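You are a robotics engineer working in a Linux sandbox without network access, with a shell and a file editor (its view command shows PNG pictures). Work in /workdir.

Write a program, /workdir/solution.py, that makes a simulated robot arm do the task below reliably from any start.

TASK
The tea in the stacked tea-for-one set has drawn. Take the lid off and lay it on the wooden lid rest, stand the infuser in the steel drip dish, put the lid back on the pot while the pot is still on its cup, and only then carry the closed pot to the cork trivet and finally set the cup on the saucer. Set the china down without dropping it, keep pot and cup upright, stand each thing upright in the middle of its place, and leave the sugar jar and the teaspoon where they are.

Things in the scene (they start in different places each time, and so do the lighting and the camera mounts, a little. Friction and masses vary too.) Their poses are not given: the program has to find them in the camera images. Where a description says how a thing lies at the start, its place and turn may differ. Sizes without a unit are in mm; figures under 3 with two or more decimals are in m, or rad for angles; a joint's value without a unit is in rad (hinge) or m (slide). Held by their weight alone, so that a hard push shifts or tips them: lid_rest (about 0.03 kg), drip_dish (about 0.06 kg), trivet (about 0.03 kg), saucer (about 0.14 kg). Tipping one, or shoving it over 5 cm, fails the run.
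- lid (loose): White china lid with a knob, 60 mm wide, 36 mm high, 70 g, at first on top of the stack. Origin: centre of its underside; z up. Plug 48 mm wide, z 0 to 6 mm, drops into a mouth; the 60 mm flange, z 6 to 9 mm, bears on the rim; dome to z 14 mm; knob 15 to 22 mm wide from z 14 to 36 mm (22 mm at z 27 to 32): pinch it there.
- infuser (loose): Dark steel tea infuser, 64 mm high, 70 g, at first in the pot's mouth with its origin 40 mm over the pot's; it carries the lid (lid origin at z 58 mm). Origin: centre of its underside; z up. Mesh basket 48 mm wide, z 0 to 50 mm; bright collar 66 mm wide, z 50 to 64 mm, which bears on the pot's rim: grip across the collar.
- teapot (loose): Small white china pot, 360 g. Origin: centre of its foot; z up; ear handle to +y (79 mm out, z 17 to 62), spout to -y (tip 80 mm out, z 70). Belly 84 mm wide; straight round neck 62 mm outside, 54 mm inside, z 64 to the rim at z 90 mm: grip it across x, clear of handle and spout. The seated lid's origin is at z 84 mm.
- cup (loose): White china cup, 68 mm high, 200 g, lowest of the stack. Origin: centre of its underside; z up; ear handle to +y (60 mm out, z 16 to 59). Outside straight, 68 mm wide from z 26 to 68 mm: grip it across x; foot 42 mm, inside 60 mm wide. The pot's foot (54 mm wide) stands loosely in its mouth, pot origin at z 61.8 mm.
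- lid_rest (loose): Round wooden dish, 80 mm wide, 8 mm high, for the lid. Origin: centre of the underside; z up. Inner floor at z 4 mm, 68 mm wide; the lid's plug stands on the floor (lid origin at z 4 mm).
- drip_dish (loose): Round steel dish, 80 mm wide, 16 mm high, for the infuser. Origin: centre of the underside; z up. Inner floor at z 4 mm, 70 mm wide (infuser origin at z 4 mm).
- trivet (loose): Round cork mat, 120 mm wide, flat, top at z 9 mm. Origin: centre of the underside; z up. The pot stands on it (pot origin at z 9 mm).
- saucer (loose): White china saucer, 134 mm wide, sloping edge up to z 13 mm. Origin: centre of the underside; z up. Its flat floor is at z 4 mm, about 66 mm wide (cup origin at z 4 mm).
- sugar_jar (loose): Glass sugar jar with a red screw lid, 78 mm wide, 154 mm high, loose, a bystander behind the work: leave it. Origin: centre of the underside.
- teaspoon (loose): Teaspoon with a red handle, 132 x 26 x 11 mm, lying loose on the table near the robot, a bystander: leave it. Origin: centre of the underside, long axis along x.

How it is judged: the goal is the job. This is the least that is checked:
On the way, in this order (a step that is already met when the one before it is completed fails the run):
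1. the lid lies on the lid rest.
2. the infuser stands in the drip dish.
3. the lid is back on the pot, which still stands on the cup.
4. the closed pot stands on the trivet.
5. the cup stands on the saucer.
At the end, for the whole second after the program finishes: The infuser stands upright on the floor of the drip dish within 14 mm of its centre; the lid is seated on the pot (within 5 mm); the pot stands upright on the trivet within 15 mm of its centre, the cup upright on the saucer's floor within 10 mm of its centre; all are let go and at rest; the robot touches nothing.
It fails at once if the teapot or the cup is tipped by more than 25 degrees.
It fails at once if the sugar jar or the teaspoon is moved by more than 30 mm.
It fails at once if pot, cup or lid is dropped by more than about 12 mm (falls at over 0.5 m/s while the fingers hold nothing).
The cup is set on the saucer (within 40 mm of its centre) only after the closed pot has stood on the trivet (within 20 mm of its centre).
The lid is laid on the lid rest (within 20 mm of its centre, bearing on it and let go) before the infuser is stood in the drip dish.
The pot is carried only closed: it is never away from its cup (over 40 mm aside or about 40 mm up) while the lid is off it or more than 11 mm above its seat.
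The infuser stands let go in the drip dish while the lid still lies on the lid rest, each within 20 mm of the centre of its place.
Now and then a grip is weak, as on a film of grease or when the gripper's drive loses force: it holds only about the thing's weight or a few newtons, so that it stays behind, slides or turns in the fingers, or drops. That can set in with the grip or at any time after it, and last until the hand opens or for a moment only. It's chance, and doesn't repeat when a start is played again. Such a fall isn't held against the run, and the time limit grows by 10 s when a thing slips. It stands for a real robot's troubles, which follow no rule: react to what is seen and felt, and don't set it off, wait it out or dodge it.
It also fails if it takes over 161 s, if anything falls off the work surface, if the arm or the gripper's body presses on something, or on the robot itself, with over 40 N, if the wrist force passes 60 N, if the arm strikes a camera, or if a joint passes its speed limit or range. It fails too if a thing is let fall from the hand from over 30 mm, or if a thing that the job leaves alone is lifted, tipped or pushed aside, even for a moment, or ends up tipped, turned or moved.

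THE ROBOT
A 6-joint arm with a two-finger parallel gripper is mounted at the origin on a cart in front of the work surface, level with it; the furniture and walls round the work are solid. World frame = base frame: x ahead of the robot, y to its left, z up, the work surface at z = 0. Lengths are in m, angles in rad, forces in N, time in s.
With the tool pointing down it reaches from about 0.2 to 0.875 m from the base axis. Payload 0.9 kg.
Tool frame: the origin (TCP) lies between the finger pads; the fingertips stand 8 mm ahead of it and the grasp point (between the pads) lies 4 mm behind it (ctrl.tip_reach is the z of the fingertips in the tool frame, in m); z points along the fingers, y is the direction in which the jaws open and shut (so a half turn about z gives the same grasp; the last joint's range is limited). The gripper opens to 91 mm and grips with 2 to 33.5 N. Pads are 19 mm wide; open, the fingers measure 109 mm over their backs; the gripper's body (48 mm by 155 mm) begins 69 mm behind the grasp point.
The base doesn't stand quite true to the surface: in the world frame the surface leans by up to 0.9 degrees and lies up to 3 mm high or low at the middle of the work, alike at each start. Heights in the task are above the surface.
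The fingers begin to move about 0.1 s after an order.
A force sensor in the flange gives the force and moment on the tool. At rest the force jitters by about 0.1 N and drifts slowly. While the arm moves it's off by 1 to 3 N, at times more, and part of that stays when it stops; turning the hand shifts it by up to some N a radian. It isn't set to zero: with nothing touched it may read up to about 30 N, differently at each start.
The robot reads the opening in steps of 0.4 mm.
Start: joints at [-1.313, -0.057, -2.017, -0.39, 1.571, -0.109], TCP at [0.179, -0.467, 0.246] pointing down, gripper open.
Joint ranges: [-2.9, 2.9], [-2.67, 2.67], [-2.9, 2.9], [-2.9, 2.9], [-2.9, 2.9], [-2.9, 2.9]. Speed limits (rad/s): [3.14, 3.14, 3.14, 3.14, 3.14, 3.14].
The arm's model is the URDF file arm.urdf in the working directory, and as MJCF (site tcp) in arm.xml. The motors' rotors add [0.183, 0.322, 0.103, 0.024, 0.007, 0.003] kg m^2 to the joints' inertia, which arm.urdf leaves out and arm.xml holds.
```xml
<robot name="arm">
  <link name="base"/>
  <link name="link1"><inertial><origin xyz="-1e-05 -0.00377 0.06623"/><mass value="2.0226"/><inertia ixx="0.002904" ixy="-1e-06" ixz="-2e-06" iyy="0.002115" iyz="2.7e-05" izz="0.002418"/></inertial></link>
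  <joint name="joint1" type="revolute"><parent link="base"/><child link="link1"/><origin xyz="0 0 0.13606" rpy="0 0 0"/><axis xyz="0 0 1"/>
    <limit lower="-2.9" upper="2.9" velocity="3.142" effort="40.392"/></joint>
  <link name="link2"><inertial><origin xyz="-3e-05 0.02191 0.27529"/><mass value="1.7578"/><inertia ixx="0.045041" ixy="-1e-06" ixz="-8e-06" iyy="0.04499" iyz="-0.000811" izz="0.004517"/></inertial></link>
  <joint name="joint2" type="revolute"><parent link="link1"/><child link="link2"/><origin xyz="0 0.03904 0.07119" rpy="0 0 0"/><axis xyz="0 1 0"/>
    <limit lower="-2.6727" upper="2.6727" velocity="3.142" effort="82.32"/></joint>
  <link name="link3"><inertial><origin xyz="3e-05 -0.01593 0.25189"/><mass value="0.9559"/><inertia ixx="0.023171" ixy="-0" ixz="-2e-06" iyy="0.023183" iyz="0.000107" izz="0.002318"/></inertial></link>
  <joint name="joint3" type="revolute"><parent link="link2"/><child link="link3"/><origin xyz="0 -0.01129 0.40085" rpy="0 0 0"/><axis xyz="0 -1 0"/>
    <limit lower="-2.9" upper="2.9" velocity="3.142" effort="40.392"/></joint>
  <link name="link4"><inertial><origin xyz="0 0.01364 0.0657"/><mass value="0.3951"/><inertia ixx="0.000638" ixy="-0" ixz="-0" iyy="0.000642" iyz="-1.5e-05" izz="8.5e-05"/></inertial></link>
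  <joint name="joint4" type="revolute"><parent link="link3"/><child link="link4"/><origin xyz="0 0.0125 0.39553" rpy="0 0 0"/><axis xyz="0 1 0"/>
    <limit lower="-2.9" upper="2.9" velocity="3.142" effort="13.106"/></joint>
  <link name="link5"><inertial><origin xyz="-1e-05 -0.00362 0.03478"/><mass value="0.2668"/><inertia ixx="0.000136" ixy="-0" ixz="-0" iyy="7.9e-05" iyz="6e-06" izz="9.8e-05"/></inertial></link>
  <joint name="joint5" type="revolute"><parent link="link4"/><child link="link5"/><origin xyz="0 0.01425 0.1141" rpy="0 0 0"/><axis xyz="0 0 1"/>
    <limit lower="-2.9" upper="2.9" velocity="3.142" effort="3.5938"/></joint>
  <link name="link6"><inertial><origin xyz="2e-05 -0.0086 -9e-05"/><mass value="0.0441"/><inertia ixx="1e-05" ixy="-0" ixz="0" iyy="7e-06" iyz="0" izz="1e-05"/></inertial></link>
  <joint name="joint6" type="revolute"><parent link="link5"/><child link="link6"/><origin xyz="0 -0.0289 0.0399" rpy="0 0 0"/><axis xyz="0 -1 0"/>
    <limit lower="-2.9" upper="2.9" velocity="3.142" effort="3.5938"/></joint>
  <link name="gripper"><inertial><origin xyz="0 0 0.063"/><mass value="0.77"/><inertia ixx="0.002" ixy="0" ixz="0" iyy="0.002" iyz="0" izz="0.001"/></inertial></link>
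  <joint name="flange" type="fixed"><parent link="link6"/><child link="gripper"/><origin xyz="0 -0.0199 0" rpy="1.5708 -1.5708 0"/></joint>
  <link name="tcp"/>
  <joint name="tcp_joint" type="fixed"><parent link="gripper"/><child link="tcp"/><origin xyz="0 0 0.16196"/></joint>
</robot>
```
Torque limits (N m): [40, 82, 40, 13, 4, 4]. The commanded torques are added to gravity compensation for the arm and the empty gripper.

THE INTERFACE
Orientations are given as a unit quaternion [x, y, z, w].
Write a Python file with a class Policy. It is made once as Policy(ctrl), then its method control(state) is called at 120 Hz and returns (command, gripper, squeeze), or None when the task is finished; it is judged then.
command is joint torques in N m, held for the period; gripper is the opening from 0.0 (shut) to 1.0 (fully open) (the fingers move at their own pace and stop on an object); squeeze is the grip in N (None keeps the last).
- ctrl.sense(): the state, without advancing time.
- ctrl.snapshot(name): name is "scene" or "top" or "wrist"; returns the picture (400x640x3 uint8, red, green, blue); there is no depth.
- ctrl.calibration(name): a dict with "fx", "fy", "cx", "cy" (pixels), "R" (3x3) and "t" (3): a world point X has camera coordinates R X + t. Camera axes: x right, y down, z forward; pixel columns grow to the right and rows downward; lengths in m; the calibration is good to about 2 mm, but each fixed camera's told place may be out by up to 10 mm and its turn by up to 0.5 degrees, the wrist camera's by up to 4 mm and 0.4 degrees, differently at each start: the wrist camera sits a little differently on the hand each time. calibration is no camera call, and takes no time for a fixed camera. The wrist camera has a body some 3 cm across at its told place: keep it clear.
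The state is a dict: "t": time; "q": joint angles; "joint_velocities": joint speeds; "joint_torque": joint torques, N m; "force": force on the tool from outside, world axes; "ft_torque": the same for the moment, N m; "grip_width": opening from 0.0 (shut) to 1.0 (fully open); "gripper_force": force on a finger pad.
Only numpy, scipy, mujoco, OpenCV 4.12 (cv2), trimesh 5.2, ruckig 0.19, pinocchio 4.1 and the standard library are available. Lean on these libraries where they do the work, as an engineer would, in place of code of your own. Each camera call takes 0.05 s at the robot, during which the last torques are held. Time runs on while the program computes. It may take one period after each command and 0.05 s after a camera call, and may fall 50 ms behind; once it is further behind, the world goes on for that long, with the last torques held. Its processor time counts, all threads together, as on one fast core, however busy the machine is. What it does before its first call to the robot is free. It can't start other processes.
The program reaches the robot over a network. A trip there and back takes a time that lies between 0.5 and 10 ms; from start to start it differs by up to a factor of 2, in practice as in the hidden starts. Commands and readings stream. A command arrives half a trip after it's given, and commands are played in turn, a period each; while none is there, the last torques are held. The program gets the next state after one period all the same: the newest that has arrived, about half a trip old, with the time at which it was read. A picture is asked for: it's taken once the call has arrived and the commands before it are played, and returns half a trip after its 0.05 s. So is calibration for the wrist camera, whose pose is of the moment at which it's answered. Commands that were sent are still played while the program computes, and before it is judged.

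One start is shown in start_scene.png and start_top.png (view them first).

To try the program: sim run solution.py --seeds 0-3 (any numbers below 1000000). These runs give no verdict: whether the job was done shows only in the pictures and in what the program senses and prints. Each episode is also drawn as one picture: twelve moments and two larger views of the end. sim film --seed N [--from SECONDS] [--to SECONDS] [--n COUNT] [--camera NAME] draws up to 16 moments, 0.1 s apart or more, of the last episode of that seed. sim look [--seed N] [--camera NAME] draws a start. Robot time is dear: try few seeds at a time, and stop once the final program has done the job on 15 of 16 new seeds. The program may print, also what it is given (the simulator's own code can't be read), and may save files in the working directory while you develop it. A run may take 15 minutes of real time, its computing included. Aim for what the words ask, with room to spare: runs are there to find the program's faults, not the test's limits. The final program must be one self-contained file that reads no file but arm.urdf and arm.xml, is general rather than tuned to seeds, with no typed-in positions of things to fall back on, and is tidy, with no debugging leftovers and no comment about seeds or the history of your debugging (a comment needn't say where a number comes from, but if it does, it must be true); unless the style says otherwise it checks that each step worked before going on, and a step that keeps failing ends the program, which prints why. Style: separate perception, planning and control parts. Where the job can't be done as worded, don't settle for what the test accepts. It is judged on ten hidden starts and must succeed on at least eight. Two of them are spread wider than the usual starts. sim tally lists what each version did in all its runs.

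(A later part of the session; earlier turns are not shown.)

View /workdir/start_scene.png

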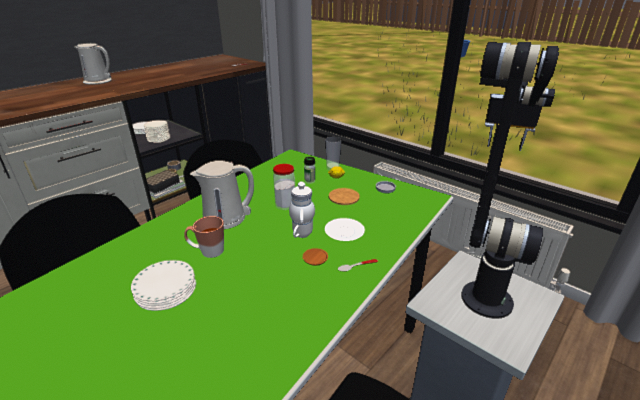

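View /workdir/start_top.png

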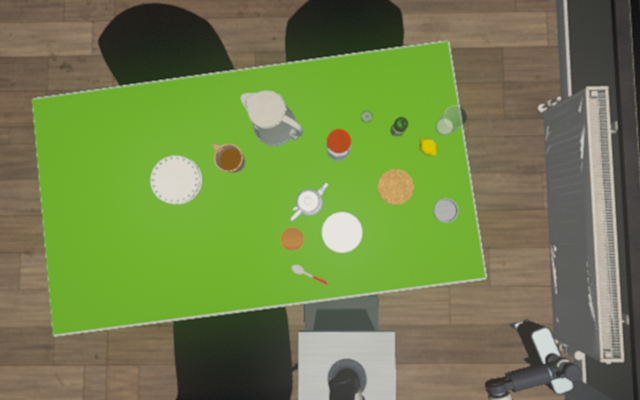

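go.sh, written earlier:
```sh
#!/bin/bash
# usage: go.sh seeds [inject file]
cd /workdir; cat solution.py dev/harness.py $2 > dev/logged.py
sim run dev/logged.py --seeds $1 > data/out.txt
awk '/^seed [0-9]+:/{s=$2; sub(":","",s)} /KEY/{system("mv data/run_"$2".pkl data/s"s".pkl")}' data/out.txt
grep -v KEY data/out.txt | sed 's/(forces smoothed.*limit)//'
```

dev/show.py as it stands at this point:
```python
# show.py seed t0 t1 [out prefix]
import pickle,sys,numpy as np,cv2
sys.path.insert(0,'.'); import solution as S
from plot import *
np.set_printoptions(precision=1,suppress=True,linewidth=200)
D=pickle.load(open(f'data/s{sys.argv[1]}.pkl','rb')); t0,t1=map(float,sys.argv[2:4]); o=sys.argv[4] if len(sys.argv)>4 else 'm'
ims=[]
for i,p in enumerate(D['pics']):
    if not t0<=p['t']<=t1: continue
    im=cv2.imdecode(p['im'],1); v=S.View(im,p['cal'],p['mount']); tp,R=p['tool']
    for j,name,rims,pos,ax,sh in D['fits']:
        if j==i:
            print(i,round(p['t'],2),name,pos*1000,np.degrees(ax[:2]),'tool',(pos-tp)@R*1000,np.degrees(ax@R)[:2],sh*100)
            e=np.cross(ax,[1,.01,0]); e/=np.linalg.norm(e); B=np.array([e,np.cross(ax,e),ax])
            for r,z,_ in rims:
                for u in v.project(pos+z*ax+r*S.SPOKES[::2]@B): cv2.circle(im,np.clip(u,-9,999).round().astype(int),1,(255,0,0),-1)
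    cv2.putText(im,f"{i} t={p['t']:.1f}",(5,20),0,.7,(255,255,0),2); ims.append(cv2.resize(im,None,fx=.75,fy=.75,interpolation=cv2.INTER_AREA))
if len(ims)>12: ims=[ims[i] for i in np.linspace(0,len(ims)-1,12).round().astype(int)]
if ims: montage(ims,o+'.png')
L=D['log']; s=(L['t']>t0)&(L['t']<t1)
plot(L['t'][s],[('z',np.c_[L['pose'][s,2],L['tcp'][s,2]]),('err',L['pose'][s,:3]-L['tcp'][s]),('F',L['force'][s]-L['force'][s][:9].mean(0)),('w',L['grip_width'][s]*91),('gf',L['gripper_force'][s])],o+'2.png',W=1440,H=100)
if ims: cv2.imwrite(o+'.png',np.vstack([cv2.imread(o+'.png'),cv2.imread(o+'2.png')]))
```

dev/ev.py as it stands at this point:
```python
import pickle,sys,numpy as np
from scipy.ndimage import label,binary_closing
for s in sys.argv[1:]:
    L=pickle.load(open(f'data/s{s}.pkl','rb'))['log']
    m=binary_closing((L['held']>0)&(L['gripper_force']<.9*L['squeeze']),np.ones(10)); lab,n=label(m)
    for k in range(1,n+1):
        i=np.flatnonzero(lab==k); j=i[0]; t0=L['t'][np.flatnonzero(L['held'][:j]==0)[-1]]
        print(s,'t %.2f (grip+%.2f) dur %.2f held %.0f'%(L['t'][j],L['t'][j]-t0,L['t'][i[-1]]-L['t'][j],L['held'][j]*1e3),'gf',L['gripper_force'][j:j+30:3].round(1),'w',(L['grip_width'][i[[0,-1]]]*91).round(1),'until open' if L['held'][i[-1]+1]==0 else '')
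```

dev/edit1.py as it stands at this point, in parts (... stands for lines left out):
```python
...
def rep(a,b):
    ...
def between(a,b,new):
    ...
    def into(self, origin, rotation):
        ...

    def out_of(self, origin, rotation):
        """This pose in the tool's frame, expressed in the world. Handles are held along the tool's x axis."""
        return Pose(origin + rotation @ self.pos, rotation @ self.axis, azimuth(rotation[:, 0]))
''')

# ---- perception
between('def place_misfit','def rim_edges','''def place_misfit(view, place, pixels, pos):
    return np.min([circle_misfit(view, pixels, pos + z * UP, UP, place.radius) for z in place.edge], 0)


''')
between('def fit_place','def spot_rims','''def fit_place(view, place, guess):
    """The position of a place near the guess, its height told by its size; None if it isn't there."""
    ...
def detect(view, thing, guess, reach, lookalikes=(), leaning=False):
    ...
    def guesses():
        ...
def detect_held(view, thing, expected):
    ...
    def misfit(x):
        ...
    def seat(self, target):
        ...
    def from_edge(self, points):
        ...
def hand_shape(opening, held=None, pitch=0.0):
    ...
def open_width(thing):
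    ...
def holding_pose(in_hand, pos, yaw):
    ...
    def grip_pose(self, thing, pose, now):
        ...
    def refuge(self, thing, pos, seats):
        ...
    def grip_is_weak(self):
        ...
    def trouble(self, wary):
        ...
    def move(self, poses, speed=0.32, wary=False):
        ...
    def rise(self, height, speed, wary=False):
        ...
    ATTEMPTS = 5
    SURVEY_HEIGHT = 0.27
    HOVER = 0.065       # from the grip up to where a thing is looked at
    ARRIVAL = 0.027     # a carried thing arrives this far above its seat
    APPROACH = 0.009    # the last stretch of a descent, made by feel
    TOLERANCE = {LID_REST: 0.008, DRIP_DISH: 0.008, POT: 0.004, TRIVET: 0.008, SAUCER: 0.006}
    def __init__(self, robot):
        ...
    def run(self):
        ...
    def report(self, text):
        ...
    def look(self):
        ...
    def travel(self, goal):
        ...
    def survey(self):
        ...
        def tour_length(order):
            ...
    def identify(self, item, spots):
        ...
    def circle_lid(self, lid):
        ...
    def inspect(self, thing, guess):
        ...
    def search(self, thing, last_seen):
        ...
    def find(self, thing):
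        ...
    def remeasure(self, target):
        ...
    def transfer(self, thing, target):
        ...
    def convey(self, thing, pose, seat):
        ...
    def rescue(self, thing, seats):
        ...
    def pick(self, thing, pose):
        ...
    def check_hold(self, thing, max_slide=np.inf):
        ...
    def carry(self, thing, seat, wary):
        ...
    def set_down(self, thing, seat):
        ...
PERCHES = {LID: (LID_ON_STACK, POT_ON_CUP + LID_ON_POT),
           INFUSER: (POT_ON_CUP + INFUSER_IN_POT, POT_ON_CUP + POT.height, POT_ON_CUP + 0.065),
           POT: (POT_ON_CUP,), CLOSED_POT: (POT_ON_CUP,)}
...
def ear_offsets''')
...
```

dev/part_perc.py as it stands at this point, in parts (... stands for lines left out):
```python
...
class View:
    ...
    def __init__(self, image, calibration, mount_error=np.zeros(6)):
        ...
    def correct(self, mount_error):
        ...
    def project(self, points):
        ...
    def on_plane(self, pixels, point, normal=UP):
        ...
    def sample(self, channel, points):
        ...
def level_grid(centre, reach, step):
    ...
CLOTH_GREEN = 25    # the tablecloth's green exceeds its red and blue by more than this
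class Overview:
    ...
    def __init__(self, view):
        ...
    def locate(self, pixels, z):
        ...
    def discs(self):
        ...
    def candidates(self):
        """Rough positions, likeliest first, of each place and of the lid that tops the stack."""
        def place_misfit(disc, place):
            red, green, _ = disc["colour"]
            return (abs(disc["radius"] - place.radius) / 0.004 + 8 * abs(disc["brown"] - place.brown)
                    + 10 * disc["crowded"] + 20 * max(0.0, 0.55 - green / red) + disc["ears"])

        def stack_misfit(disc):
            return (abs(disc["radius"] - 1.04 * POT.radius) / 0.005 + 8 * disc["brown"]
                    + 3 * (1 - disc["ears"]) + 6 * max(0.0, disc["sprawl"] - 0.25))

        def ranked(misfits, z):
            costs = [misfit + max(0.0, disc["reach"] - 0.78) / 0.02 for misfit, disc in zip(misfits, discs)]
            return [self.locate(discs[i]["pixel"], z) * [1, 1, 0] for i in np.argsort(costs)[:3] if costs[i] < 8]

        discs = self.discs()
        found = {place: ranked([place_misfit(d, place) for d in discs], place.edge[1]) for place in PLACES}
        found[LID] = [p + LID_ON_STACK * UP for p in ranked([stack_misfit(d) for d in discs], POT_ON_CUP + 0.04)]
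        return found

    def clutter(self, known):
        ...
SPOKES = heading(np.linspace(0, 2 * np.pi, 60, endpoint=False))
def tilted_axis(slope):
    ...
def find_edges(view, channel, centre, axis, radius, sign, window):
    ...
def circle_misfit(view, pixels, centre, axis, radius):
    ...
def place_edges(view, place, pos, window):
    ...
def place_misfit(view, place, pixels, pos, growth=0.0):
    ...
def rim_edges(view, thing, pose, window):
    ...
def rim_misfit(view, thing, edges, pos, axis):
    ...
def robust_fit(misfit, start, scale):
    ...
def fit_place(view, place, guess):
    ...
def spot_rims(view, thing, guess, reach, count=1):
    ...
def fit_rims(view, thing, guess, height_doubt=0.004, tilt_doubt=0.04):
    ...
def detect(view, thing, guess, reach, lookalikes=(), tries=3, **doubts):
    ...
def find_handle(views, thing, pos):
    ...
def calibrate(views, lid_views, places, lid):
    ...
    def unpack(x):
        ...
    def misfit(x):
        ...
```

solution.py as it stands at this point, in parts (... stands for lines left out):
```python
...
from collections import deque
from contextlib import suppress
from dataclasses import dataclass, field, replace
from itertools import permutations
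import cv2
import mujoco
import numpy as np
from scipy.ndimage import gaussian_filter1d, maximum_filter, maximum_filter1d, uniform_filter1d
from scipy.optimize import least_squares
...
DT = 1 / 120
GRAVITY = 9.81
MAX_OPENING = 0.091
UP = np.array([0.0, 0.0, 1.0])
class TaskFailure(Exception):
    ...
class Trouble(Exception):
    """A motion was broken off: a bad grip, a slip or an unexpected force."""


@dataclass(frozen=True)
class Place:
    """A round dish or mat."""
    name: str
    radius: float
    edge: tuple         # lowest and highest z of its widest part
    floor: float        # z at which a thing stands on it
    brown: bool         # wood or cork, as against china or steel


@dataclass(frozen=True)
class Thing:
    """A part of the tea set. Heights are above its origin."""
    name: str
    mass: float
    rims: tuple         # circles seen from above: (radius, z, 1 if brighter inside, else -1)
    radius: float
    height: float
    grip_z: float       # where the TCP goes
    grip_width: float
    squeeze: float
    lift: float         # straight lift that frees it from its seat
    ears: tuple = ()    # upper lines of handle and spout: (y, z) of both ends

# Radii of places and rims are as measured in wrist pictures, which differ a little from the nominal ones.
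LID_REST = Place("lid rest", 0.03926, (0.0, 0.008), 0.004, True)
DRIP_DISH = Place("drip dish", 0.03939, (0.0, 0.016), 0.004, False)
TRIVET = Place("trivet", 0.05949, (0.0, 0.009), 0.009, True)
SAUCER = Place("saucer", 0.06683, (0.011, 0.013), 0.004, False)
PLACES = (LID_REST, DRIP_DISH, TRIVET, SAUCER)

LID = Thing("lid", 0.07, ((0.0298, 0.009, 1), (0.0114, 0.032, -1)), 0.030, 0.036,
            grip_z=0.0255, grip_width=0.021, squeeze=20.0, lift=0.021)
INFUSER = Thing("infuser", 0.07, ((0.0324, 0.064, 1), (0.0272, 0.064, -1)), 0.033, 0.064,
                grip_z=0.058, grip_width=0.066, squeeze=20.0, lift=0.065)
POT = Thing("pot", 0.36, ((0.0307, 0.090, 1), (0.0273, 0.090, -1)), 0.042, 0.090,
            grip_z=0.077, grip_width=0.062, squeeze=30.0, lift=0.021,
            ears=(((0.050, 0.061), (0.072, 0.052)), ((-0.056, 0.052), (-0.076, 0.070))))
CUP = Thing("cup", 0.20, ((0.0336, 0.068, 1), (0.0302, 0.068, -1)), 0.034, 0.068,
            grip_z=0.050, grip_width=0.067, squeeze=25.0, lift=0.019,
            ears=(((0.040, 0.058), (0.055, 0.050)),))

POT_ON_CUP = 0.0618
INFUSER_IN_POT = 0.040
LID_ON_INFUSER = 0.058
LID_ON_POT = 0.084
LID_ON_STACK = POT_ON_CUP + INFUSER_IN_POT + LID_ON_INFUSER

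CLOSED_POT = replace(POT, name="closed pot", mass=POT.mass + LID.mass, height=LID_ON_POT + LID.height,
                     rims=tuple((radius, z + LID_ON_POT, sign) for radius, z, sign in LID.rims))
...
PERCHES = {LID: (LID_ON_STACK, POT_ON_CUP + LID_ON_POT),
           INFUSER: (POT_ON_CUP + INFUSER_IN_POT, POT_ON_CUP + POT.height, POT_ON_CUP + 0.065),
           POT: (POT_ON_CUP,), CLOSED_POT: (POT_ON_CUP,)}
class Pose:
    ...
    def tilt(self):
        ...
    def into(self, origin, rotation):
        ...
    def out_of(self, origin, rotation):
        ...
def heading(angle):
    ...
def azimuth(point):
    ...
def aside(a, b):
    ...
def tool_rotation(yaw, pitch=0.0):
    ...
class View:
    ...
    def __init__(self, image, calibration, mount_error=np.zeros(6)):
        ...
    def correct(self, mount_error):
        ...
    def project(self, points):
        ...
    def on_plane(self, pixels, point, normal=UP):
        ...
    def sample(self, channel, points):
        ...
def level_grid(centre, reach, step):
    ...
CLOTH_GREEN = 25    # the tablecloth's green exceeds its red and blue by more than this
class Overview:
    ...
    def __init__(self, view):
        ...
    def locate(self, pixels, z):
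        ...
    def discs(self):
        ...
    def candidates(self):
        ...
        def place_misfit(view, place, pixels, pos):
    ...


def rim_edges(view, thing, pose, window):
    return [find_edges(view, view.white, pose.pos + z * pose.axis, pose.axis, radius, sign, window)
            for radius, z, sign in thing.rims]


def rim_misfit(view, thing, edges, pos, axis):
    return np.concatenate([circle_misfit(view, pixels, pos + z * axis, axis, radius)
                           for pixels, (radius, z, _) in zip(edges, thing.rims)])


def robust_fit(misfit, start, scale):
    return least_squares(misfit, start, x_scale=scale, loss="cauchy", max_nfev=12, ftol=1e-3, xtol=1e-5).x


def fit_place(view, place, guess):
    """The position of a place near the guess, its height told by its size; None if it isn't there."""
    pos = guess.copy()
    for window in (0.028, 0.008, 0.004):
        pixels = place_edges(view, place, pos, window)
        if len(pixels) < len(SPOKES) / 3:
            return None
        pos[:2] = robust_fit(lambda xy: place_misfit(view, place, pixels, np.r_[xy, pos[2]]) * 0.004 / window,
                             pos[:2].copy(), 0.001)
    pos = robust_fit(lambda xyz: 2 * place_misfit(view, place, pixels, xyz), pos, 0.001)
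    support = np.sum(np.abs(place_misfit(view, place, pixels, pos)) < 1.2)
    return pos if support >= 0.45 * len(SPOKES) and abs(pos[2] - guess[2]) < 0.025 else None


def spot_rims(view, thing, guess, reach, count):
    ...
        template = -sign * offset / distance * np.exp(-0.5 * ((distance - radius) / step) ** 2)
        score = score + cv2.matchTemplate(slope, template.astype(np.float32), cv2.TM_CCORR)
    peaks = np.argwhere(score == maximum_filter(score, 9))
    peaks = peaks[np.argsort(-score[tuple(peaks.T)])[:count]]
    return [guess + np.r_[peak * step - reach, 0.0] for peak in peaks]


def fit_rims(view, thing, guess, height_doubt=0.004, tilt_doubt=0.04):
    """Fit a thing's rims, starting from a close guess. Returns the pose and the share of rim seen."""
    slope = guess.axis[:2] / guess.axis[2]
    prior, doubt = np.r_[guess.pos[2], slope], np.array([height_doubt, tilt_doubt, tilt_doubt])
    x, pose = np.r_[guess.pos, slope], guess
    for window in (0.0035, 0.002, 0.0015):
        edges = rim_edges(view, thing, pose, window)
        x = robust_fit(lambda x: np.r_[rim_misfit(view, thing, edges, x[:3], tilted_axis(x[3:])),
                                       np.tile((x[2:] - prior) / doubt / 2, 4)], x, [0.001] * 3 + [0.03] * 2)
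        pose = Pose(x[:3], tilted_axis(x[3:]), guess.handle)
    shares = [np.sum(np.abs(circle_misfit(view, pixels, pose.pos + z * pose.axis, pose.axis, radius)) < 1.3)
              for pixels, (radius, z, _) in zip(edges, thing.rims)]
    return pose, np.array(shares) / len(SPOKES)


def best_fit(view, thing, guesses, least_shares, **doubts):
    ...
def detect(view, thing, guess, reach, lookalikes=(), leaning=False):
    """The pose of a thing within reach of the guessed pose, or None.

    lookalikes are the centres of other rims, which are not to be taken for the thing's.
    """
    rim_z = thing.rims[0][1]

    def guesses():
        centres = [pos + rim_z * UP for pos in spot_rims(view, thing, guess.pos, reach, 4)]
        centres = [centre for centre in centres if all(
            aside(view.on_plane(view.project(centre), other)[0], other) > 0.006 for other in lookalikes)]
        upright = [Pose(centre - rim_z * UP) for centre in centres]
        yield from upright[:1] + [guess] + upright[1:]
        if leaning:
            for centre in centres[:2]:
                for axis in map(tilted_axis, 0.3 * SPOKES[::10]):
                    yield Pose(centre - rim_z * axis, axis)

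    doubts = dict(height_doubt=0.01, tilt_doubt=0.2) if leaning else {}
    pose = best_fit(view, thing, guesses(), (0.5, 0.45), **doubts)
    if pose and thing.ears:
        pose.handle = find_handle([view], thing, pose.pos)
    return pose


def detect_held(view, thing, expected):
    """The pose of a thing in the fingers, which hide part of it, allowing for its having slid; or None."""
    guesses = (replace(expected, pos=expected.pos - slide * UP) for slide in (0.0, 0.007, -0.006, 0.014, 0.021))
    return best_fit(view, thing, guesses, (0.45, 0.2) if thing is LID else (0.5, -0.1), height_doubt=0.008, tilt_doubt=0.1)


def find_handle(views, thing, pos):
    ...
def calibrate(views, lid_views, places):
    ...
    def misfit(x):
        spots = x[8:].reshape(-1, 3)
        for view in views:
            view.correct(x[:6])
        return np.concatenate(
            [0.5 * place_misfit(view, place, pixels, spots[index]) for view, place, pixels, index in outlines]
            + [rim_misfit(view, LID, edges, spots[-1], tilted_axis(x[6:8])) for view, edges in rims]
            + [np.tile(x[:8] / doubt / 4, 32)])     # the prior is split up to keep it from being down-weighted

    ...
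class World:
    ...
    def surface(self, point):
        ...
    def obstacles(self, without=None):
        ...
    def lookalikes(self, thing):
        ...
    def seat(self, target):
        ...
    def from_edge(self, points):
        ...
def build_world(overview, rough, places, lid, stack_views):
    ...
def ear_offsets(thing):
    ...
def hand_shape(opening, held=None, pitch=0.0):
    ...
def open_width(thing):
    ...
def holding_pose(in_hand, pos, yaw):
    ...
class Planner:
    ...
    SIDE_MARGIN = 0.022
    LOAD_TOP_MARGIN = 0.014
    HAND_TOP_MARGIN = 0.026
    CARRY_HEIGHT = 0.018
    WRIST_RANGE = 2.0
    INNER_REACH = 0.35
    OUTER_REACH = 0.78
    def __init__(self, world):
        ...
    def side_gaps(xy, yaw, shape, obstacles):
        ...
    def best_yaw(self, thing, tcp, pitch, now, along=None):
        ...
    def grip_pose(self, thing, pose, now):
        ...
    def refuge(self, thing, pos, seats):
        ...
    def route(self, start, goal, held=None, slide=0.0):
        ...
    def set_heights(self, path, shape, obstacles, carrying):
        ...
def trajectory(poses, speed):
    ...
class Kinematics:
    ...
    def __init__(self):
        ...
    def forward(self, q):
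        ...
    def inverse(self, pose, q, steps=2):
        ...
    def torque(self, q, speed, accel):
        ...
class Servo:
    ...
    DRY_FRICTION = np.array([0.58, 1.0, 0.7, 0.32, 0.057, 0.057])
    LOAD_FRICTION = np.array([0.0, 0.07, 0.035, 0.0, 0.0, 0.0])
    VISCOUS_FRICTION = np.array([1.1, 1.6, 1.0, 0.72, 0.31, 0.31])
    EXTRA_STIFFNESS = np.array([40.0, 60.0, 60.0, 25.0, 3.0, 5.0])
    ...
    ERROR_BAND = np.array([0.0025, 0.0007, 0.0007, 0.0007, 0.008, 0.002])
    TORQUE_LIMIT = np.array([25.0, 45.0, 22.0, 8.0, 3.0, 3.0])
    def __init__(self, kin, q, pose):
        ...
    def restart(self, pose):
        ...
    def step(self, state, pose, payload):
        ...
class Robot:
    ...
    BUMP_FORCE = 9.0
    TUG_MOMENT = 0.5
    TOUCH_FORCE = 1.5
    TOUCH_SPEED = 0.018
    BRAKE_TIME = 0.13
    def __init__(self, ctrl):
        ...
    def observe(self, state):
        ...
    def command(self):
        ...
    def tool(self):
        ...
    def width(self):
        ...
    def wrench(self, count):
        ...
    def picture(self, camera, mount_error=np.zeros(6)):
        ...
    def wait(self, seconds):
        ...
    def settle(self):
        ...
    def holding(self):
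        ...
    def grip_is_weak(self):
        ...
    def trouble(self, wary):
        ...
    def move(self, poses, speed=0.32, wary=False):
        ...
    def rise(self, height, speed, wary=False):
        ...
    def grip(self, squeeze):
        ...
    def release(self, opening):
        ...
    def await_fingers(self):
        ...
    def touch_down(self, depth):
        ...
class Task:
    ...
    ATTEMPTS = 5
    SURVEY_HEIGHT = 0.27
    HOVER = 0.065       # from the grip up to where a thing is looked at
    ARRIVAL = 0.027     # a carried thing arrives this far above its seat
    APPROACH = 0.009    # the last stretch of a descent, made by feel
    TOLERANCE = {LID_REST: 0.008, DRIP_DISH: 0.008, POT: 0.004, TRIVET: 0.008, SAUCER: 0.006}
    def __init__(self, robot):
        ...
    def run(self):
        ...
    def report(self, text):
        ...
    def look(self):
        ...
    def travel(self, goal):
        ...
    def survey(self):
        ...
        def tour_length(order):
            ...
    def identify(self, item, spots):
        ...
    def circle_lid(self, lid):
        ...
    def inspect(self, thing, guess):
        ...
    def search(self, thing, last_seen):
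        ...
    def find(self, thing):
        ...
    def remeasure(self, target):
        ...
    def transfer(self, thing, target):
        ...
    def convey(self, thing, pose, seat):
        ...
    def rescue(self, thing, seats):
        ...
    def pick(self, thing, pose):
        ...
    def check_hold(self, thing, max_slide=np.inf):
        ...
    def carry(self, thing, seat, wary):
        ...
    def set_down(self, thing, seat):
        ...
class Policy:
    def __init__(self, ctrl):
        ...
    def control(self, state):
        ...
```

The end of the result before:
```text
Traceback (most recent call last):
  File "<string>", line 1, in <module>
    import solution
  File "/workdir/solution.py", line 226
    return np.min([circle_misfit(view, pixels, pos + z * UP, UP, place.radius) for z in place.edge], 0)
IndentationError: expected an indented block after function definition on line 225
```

```bash
cd /workdir; sed -i "s/between('def place_misfit',/between('def place_misfit(view',/" dev/edit1.py; python dev/edit1.py && sed -i 's/def place_misfit(disc, place)/def disc_misfit(disc, place)/; s/place_misfit(d, place)/disc_misfit(d, place)/' solution.py && python -c "import solution" && cat > dev/t2.py <<'E'
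# offline replay of the survey and of all fits
import pickle,sys,time
sys.path.insert(0,'.'); from solution import *
np.set_printoptions(precision=1,suppress=True,linewidth=200)
on={'lid rest':LID,'drip dish':INFUSER,'trivet':CLOSED_POT,'saucer':CUP}
for s in sys.argv[1:]:
    D=pickle.load(open(f'data/s{s}.pkl','rb')); P=D['pics']; V=lambda i,m=np.zeros(6):View(cv2.imdecode(P[i]['im'],1),P[i]['cal'],m)
    o=Overview(V(0)); c=o.candidates(); rough={k:v[0] for k,v in c.items()}
    views={pl:V(min(range(1,5),key=lambda i:aside(P[i]['tool'][0],rough[pl]))) for pl in PLACES}; found={pl:fit_place(views[pl],pl,rough[pl]) for pl in PLACES}
    lv=[]; g=Pose(rough[LID])
    for i in (5,6,7): v=V(i); g=detect(v,LID,g,.055 if i==5 else .02); lv.append((v,g))
    t=time.time(); m,lid=calibrate([*views.values()]+[v for v,_ in lv],lv,found); t=time.time()-t
    places={pl:fit_place(views[pl],pl,found[pl]) for pl in PLACES}; w=build_world(o,rough,places,lid,[v for v,_ in lv])
    print(s,'%.2f'%t,m*1e3,w.plane*1e3,'rough err %.0f'%(1e3*aside(rough[LID],lid.pos)),'lid views',*[(detect(v,LID,lid,.02).pos-lid.pos)*1e3 for v,_ in lv],'plane res',np.array([p[2]-w.surface(p)[2] for p in [*places.values(),w.things[CUP].pos]])*1e3)
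    for pl in PLACES:
        th=on[pl.name]; I=[i for i in range(8,len(P)) if np.linalg.norm(P[i]['tool'][0]-w.seat(pl)-(th.grip_z+.065)*UP)<.015]
        if I: p=detect(V(I[0],m),th,Pose(w.seat(pl)),.025,w.lookalikes(th)); print('    ',pl.name,p and (p.pos-w.seat(pl))*1e3,end='')
    print()
E
python dev/t2.py 2 3 4 5 6 7 8 && dev/go.sh 6
```

```text
2 0.26 [-0.6 -0.6 -3.6  8.7 -2.7 -3.5] [-3.5  8.7 -1.4] rough err 10 lid views [-0.2 -0.2 -0.4] [-0.4  0.   0.8] [-0.3 -0.1 -0.4] plane res [ 0.1 -0.2  0.4 -0.2 -0.1]
     lid rest [0.7 0.6 0.7]     drip dish [0.3 0.3 0.3]     trivet [ 1.9 -0.6 -0.3]     saucer [-0.7 -1.  -0.2]
3 0.29 [-0.6  2.1 -2.2 10.8  1.3 -0.9] [-6.4 16.3  4.8] rough err 9 lid views [-0.1 -0.  -0.3] [-0.   0.3  0.7] [-0.2 -0.1 -0.6] plane res [ 0.1  0.7  0.3 -0.5 -0.6]
     lid rest [0.4 0.3 0.3]     drip dish [-0.7 -0.5  0.8]     trivet [-0.1  2.1  0.1]     saucer [ -0.8 -14.9   4. ]
4 0.19 [-0.1  3.6 -3.6  9.6 -0.5  3.5] [-1.3  3.8 -1.7] rough err 6 lid views [-0.1 -0.3  0.1] [-0.1 -0.1 -0.2] [-0.2  0.1 -0.7] plane res [ 1.2  0.7  0.3 -1.4 -0.7]
     lid rest [ 0.7 -0.  -0.9]     drip dish [-0.2  0.8 -1.7]     trivet [ 4.6 -1.7 -0.5]     saucer [-0.2  0.  -0. ]
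5 0.23 [-1.5  3.6 -2.6  2.   0.6 -2.2] [-4.2 10.   3.8] rough err 2 lid views [-0.3 -0.  -0.5] [-0.1 -0.   0.1] [-0.1  0.1 -0.7] plane res [-0.5  0.5  0.9  0.3 -1.1]
     lid rest [1.  0.4 0.1]
6 0.27 [-2.3 -1.3 -1.  -0.2  3.4  0.1] [ 3.2 -0.5  2.2] rough err 4 lid views [ 0.   0.1 -0.5] [-0.3  0.1 -0.3] [-0.2 -0.4 -0.8] plane res [ 0.   0.5  0.6 -0.8 -0.3]
     lid rest [ 0.4  0.5 -0.7]     drip dish [ 0.2 -0.   0.4]
7 0.25 [ 1.3  2.2 -1.1 12.4 -2.9  2.8] [-6.2 13.9  1.4] rough err 1 lid views [-0.   0.  -0.2] [-0.2 -0.  -0.3] [-0.3 -0.3 -0.6] plane res [-0.1  0.3  0.1  0.2 -0.5]
     lid rest [ 0.6 -1.2  0.1]     drip dish [-0.2  0.3 -0.2]     trivet [ 2.1 -2.6  0.2]     saucer [ 0.2 -0.3  0.2]
8 0.26 [ 1.5 -0.7 -2.9  2.8 -3.5 -3.2] [-0.4  5.   1.4] rough err 8 lid views [-0.2 -0.3  0.3] [-0.1 -0.1 -0.2] [-0.1 -0.1 -0.6] plane res [-0.   1.3  0.5 -0.2 -1.6]
     lid rest [ 0.5  0.1 -0.1]     drip dish [0.5 1.1 0.6]     trivet [ 1.6  1.5 -0.5]     saucer [ 0.5 -0.4 -0.2]
seed 6: ran (70.09 s, 0.33 s of it while the program computed)
  peaks : {'wrist_N': 4.75, 'joint_speed': 0.56}
  printed:
    [ 23.7 s] The lid is on the lid rest, 0.3 mm off centre.
    [ 35.2 s] The infuser is on the drip dish, 0.2 mm off centre.
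    [ 50.2 s] The lid is on the pot, 0.8 mm off centre.
    [ 59.0 s] The closed pot is on the trivet, 1.1 mm off centre.
    [ 68.6 s] The cup is on the saucer, 0.7 mm off centre.
    [ 68.6 s] The job is done.
    mount [-2.4 -1.3 -0.3 -0.1  3.8  0.8] plane [ 2.5 -0.4  2.2]
seed 6 drawn, picture: /workdir/pics/film_15_6.png
1 run
```

```bash
cd /workdir; cat > dev/shares.py <<'E'
import pickle,sys,collections
sys.path.insert(0,'.'); from solution import *
R=collections.defaultdict(list)
for s in sys.argv[1:]:
    D=pickle.load(open(f'data/s{s}.pkl','rb')); by=collections.defaultdict(list)
    for f in D['fits']: by[f[0]].append(f)
    for i,fs in by.items():
        f=max(fs,key=lambda f:f[5].mean()); L=D['log']; held=L['held'][min(np.searchsorted(L['t'],D['pics'][i]['t']),len(L['t'])-1)]>0
        R[f[1],bool(held)].append((*f[5],f[5].mean(),np.degrees(np.arccos(f[4][2])),len(fs),int(s)))
for k,v in sorted(R.items()):
    v=np.array(v); print(k,len(v),'min',v[:,:3].min(0).round(2),'seeds',v[v[:,:3].argmin(0),5],'med',np.median(v[:,:3],0).round(2),'max tilt %.1f (%d)'%(v[:,3].max(),v[v[:,3].argmax(),5]),'max fits',v[:,4].max())
E
python dev/shares.py 2 3 4 5 6 7 8
python - <<'E'
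import pickle,sys
sys.path.insert(0,'.'); from solution import *
D=pickle.load(open('data/s3.pkl','rb')); p=D['pics'][28]; im=cv2.imdecode(p['im'],1); v=View(im,p['cal'],p['mount'])
for d in ([0,0,0],[.002,0,0],[0,.002,0],[-.002,-.002,.002]): print(fit_rims(v,CUP,Pose(D['world']['places']['saucer']+.004*UP+d)))
cv2.imwrite('m.png',cv2.resize(im[80:330,190:470,::-1],None,fx=3,fy=3,interpolation=cv2.INTER_CUBIC))
E
```

View /workdir/m.png

```text
('closed pot', False) 12 min [0.87 0.77 0.82] seeds [8. 6. 8.] med [0.93 0.81 0.87] max tilt 2.6 (8) max fits 1.0
('closed pot', True) 12 min [0.65 0.38 0.52] seeds [4. 4. 4.] med [0.84 0.55 0.7 ] max tilt 2.5 (4) max fits 1.0
('cup', False) 12 min [0.55 0.43 0.49] seeds [3. 3. 3.] med [0.87 0.99 0.87] max tilt 9.4 (3) max fits 3.0
('cup', True) 12 min [0.73 0.68 0.71] seeds [4. 4. 4.] med [0.83 0.8  0.81] max tilt 1.0 (6) max fits 1.0
('infuser', False) 12 min [0.92 0.93 0.92] seeds [7. 6. 7.] med [1.   0.98 0.99] max tilt 0.8 (3) max fits 1.0
('infuser', True) 12 min [0.85 0.97 0.92] seeds [4. 7. 6.] med [0.99 1.   0.99] max tilt 1.2 (7) max fits 1.0
('lid', False) 51 min [0.88 0.5  0.75] seeds [6. 7. 7.] med [1.   0.85 0.92] max tilt 2.8 (8) max fits 1.0
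('lid', True) 30 min [0.78 0.32 0.56] seeds [8. 2. 2.] med [0.82 0.38 0.6 ] max tilt 5.4 (8) max fits 1.0
('pot', False) 6 min [0.93 0.75 0.84] seeds [3. 3. 3.] med [0.98 0.96 0.97] max tilt 1.0 (6) max fits 1.0
(Pose(pos=array([0.53820387, 0.23931649, 0.01021388]), axis=array([0.00385226, 0.22755568, 0.97375745]), handle=0.0, fallen=False), array([0.53333333, 0.56666667]))
(Pose(pos=array([0.5489759 , 0.25123739, 0.01421222]), axis=array([-0.13983889,  0.06306463,  0.98816392]), handle=0.0, fallen=False), array([0.48333333, 0.53333333]))
(Pose(pos=array([0.5268602 , 0.25654151, 0.0125058 ]), axis=array([ 0.17841244, -0.0200895 ,  0.98375069]), handle=0.0, fallen=False), array([0.5       , 0.48333333]))
(Pose(pos=array([0.53792049, 0.23910139, 0.01015652]), axis=array([0.00742624, 0.23128632, 0.97285738]), handle=0.0, fallen=False), array([0.51666667, 0.53333333]))
```

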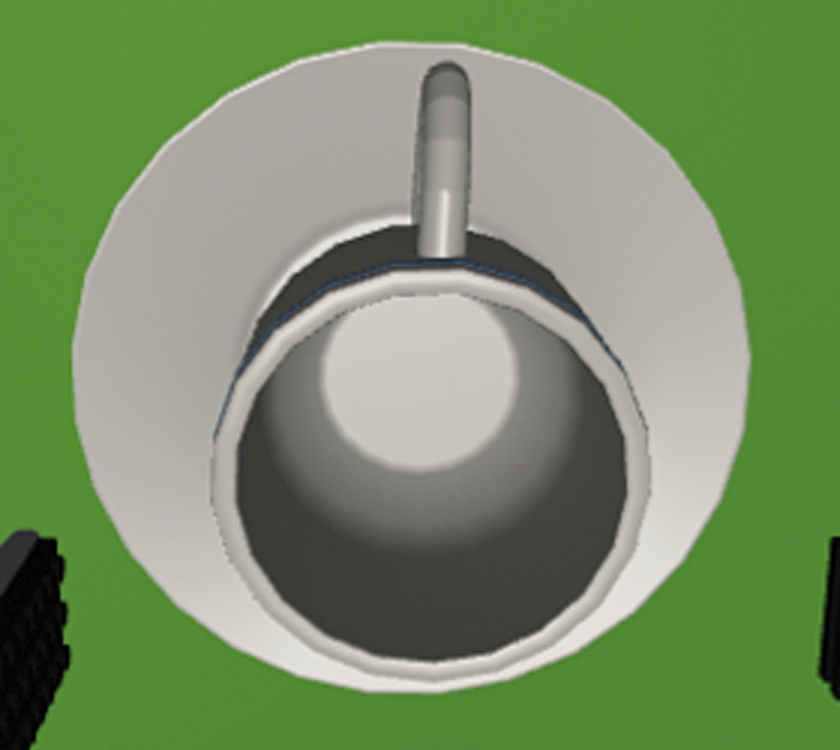

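```bash
cd /workdir; cat > dev/ed.py <<'E'
s=open('/workdir/solution.py').read()
def rep(a,b):
    global s
    assert s.count(a)==1,(s.count(a),a); s=s.replace(a,b)
def between(a,b,new):
    global s
    assert s.count(a)==1,(s.count(a),a)
    i=s.index(a); j=s.index(b,i); s=s[:i]+new+s[j:]
def save(): compile(s,'s','exec'); open('/workdir/solution.py','w').write(s)
E
python - <<'E'
import sys; sys.path.insert(0,'dev'); from ed import *
between("def robust_fit","def fit_place",'''def robust_fit(misfit, start, scale):
    """Minimise a misfit given in pixels, giving outliers little weight. scale is the size of a first step."""
    return start + scale * least_squares(lambda step: misfit(start + scale * step), np.zeros(len(start)),
                                         loss="cauchy", max_nfev=15, ftol=1e-3).x


def prior(deviations):
    """Misfit terms for deviations in sigmas, split up small so that they never count as outliers."""
    return np.tile(deviations / 6, 36)


''')
rep("pos[:2].copy(), 0.001)","pos[:2].copy(), window / 4)")
between("    slope = guess.axis[:2]","    shares = [np.sum",'''    rim_z = thing.rims[0][1]
    start = np.r_[guess.pos + rim_z * guess.axis, guess.axis[:2] / guess.axis[2]]
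    doubt = np.array([height_doubt, tilt_doubt, tilt_doubt])

    def pose_of(x):
        axis = tilted_axis(x[3:])
        return Pose(x[:3] - rim_z * axis, axis)

    def misfit(x):
        return np.concatenate([rim_misfit(view, thing, edges, pose_of(x)), prior((x - start)[2:] / doubt)])

    x = start
    widest = min(0.0035, 0.6 * (thing.rims[0][0] - thing.rims[1][0]))
    for window in (widest, 0.0018, 0.0013):
        edges = rim_edges(view, thing, pose_of(x), window)
        x = robust_fit(misfit, x, np.array([0.002] * 3 + [0.03] * 2))
    pose = pose_of(x)
''')
between("def rim_misfit","def robust_fit",'''def rim_misfit(view, thing, edges, pose):
    return np.concatenate([circle_misfit(view, pixels, pose.pos + z * pose.axis, pose.axis, radius)
                           for pixels, (radius, z, _) in zip(edges, thing.rims)])


''')
rep("edges, spots[-1], tilted_axis(x[6:8]))","edges, Pose(spots[-1], tilted_axis(x[6:8])))")
between("            + [np.tile(x[:8]","\n","            + [prior(x[:8] / doubt)])")
rep("height_doubt=0.004, tilt_doubt=0.04","height_doubt=0.004, tilt_doubt=0.03")
rep("pose = best_fit(view, thing, guesses(), (0.5, 0.45), **doubts)","pose = best_fit(view, thing, guesses(), thing.least_seen, **doubts)")
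rep("(0.45, 0.2) if thing is LID else (0.5, -0.1), height_doubt=0.008, tilt_doubt=0.1)","thing.least_held, height_doubt=0.008, tilt_doubt=0.05)")
rep("    radius: float\n    height: float\n","    least_seen: tuple   # share of each rim that must show for the thing to count as seen\n    least_held: tuple   # the same when it is between the fingers\n    radius: float\n    height: float\n")
between('LID = Thing("lid"',"POT_ON_CUP = 0",'''LID = Thing("lid", mass=0.07, rims=((0.0298, 0.009, 1), (0.0114, 0.032, -1)),
            least_seen=(0.55, 0.4), least_held=(0.5, 0.15), radius=0.030, height=0.036,
            grip_z=0.0255, grip_width=0.021, squeeze=20.0, lift=0.021)
INFUSER = Thing("infuser", mass=0.07, rims=((0.0324, 0.064, 1), (0.0272, 0.064, -1)),
                least_seen=(0.35, 0.65), least_held=(0.45, 0.6), radius=0.033, height=0.064,
                grip_z=0.058, grip_width=0.066, squeeze=20.0, lift=0.065)
POT = Thing("pot", mass=0.36, rims=((0.0307, 0.090, 1), (0.0273, 0.090, -1)),
            least_seen=(0.5, 0.55), least_held=(0.45, 0.45), radius=0.042, height=0.090,
            grip_z=0.077, grip_width=0.062, squeeze=30.0, lift=0.021,
            ears=(((0.050, 0.061), (0.072, 0.052)), ((-0.056, 0.052), (-0.076, 0.070))))
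CUP = Thing("cup", mass=0.20, rims=((0.0336, 0.068, 1), (0.0302, 0.068, -1)),
            least_seen=(0.25, 0.65), least_held=(0.3, 0.45), radius=0.034, height=0.068,
            grip_z=0.050, grip_width=0.067, squeeze=25.0, lift=0.019,
            ears=(((0.040, 0.058), (0.055, 0.050)),))

''')
save()
E
cat > dev/t3.py <<'E'
# refit every logged picture from perturbed guesses
import pickle,sys,collections,time
sys.path.insert(0,'.'); import solution; from solution import *
np.set_printoptions(precision=2,suppress=True,linewidth=200)
T={t.name:t for t in (LID,INFUSER,POT,CUP,CLOSED_POT)}; R=collections.defaultdict(list); rng=np.random.default_rng(0)
for s in sys.argv[1:]:
    D=pickle.load(open(f'data/s{s}.pkl','rb')); by=collections.defaultdict(list); L=D['log']
    for f in D['fits']: by[f[0]].append(f)
    for i,fs in by.items():
        f=max(fs,key=lambda f:f[5].mean()); p=D['pics'][i]; held=L['held'][min(np.searchsorted(L['t'],p['t']),len(L['t'])-1)]>0; th=T[f[1]]
        v=View(cv2.imdecode(p['im'],1),p['cal'],p['mount']); ref=f[3]+th.rims[0][1]*(f[4]-UP)
        for k in range(2):
            g=Pose(ref+rng.normal(size=3)*[.001,.001,.002]+held*k*.009*UP); t=time.time()
            r=detect_held(v,th,g) if held else detect(v,th,g,.025); t=time.time()-t
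            if r is None or np.linalg.norm(r.pos-ref)>.0025 or r.tilt>0: print(s,i,th.name,held,k,r and ((r.pos-ref)*1e3,r.tilt))
            if r: R[th.name,bool(held)].append((*fit_rims(v,th,r)[1],t))
for k,v in sorted(R.items()): print(k,np.min(v,0),np.median(v,0),np.max(v,0))
E
python dev/t3.py 2 3 4 5 6 7 8; python dev/t2.py 3 5 8
```

```text
3 28 cup False 0 None
4 23 closed pot True 1 None
4 24 closed pot True 0 None
4 24 closed pot True 1 None
8 19 lid True 0 (array([-0.17, -0.81,  0.  ]), np.float64(0.09200281667495416))
8 19 lid True 1 (array([-0.17, -0.82,  0.  ]), np.float64(0.09283717782174697))
8 20 lid False 0 (array([-0.14, -0.34,  0.25]), np.float64(0.04938695666746527))
8 20 lid False 1 (array([-0.14, -0.37,  0.17]), np.float64(0.049300470855898906))
8 21 closed pot False 0 (array([-1.23, -4.18,  0.07]), np.float64(0.046697723185268485))
8 21 closed pot False 1 (array([-1.17, -4.16,  0.02]), np.float64(0.0462563152263066))
('closed pot', False) [0.87 0.77 0.02] [0.92 0.81 0.03] [0.98 0.83 0.04]
('closed pot', True) [0.67 0.42 0.01] [0.83 0.57 0.02] [0.95 0.67 0.12]
('cup', False) [0.52 0.8  0.02] [0.98 1.   0.02] [1.   1.   0.11]
('cup', True) [0.73 0.68 0.01] [0.83 0.8  0.02] [0.85 0.88 0.06]
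('infuser', False) [0.92 0.93 0.02] [1.   0.98 0.03] [1.   1.   0.03]
('infuser', True) [0.83 0.97 0.01] [0.98 1.   0.02] [1.   1.   0.05]
('lid', False) [0.85 0.48 0.01] [1.   0.85 0.02] [1.   1.   0.04]
('lid', True) [0.78 0.32 0.01] [0.82 0.38 0.02] [0.85 0.5  0.11]
('pot', False) [0.95 0.75 0.02] [0.98 0.96 0.03] [1.   0.98 0.03]
3 0.27 [-0.7  2.7 -2.2 13.1  1.5 -0.8] [-6.4 16.3  4.6] rough err 9 lid views [-0.2 -0.  -0.2] [-0.1  0.3  0.7] [-0.2 -0.1 -0.7] plane res [ 0.2  0.8  0.2 -0.5 -0.6]
     lid rest [-0.   0.5  0.3]     drip dish [-1.1 -0.2  0.6]     trivet [-0.4  2.1  0.1]     saucer [-0.7 -0.2 -0.4]
5 0.26 [-1.5  3.6 -2.7  2.3  0.6 -2.2] [-4.1  9.8  3.9] rough err 2 lid views [-0.3 -0.  -0.5] [-0.2 -0.   0.2] [-0.1  0.  -0.6] plane res [-0.5  0.5  0.8  0.3 -1.1]
     lid rest [0.9 0.4 0.1]
8 0.11 [ 1.6 -0.7 -3.   2.8 -3.8 -3.4] [-0.3  5.   1.5] rough err 8 lid views [-0.2 -0.3  0.2] [-0.1 -0.1 -0.2] [-0.1 -0.1 -0.6] plane res [-0.   1.3  0.5 -0.2 -1.6]
     lid rest [ 0.5  0.1 -0.2]     drip dish [0.5 1.  0.7]     trivet [ 1.6  1.4 -0.5]     saucer [ 0.5 -0.4 -0. ]
```

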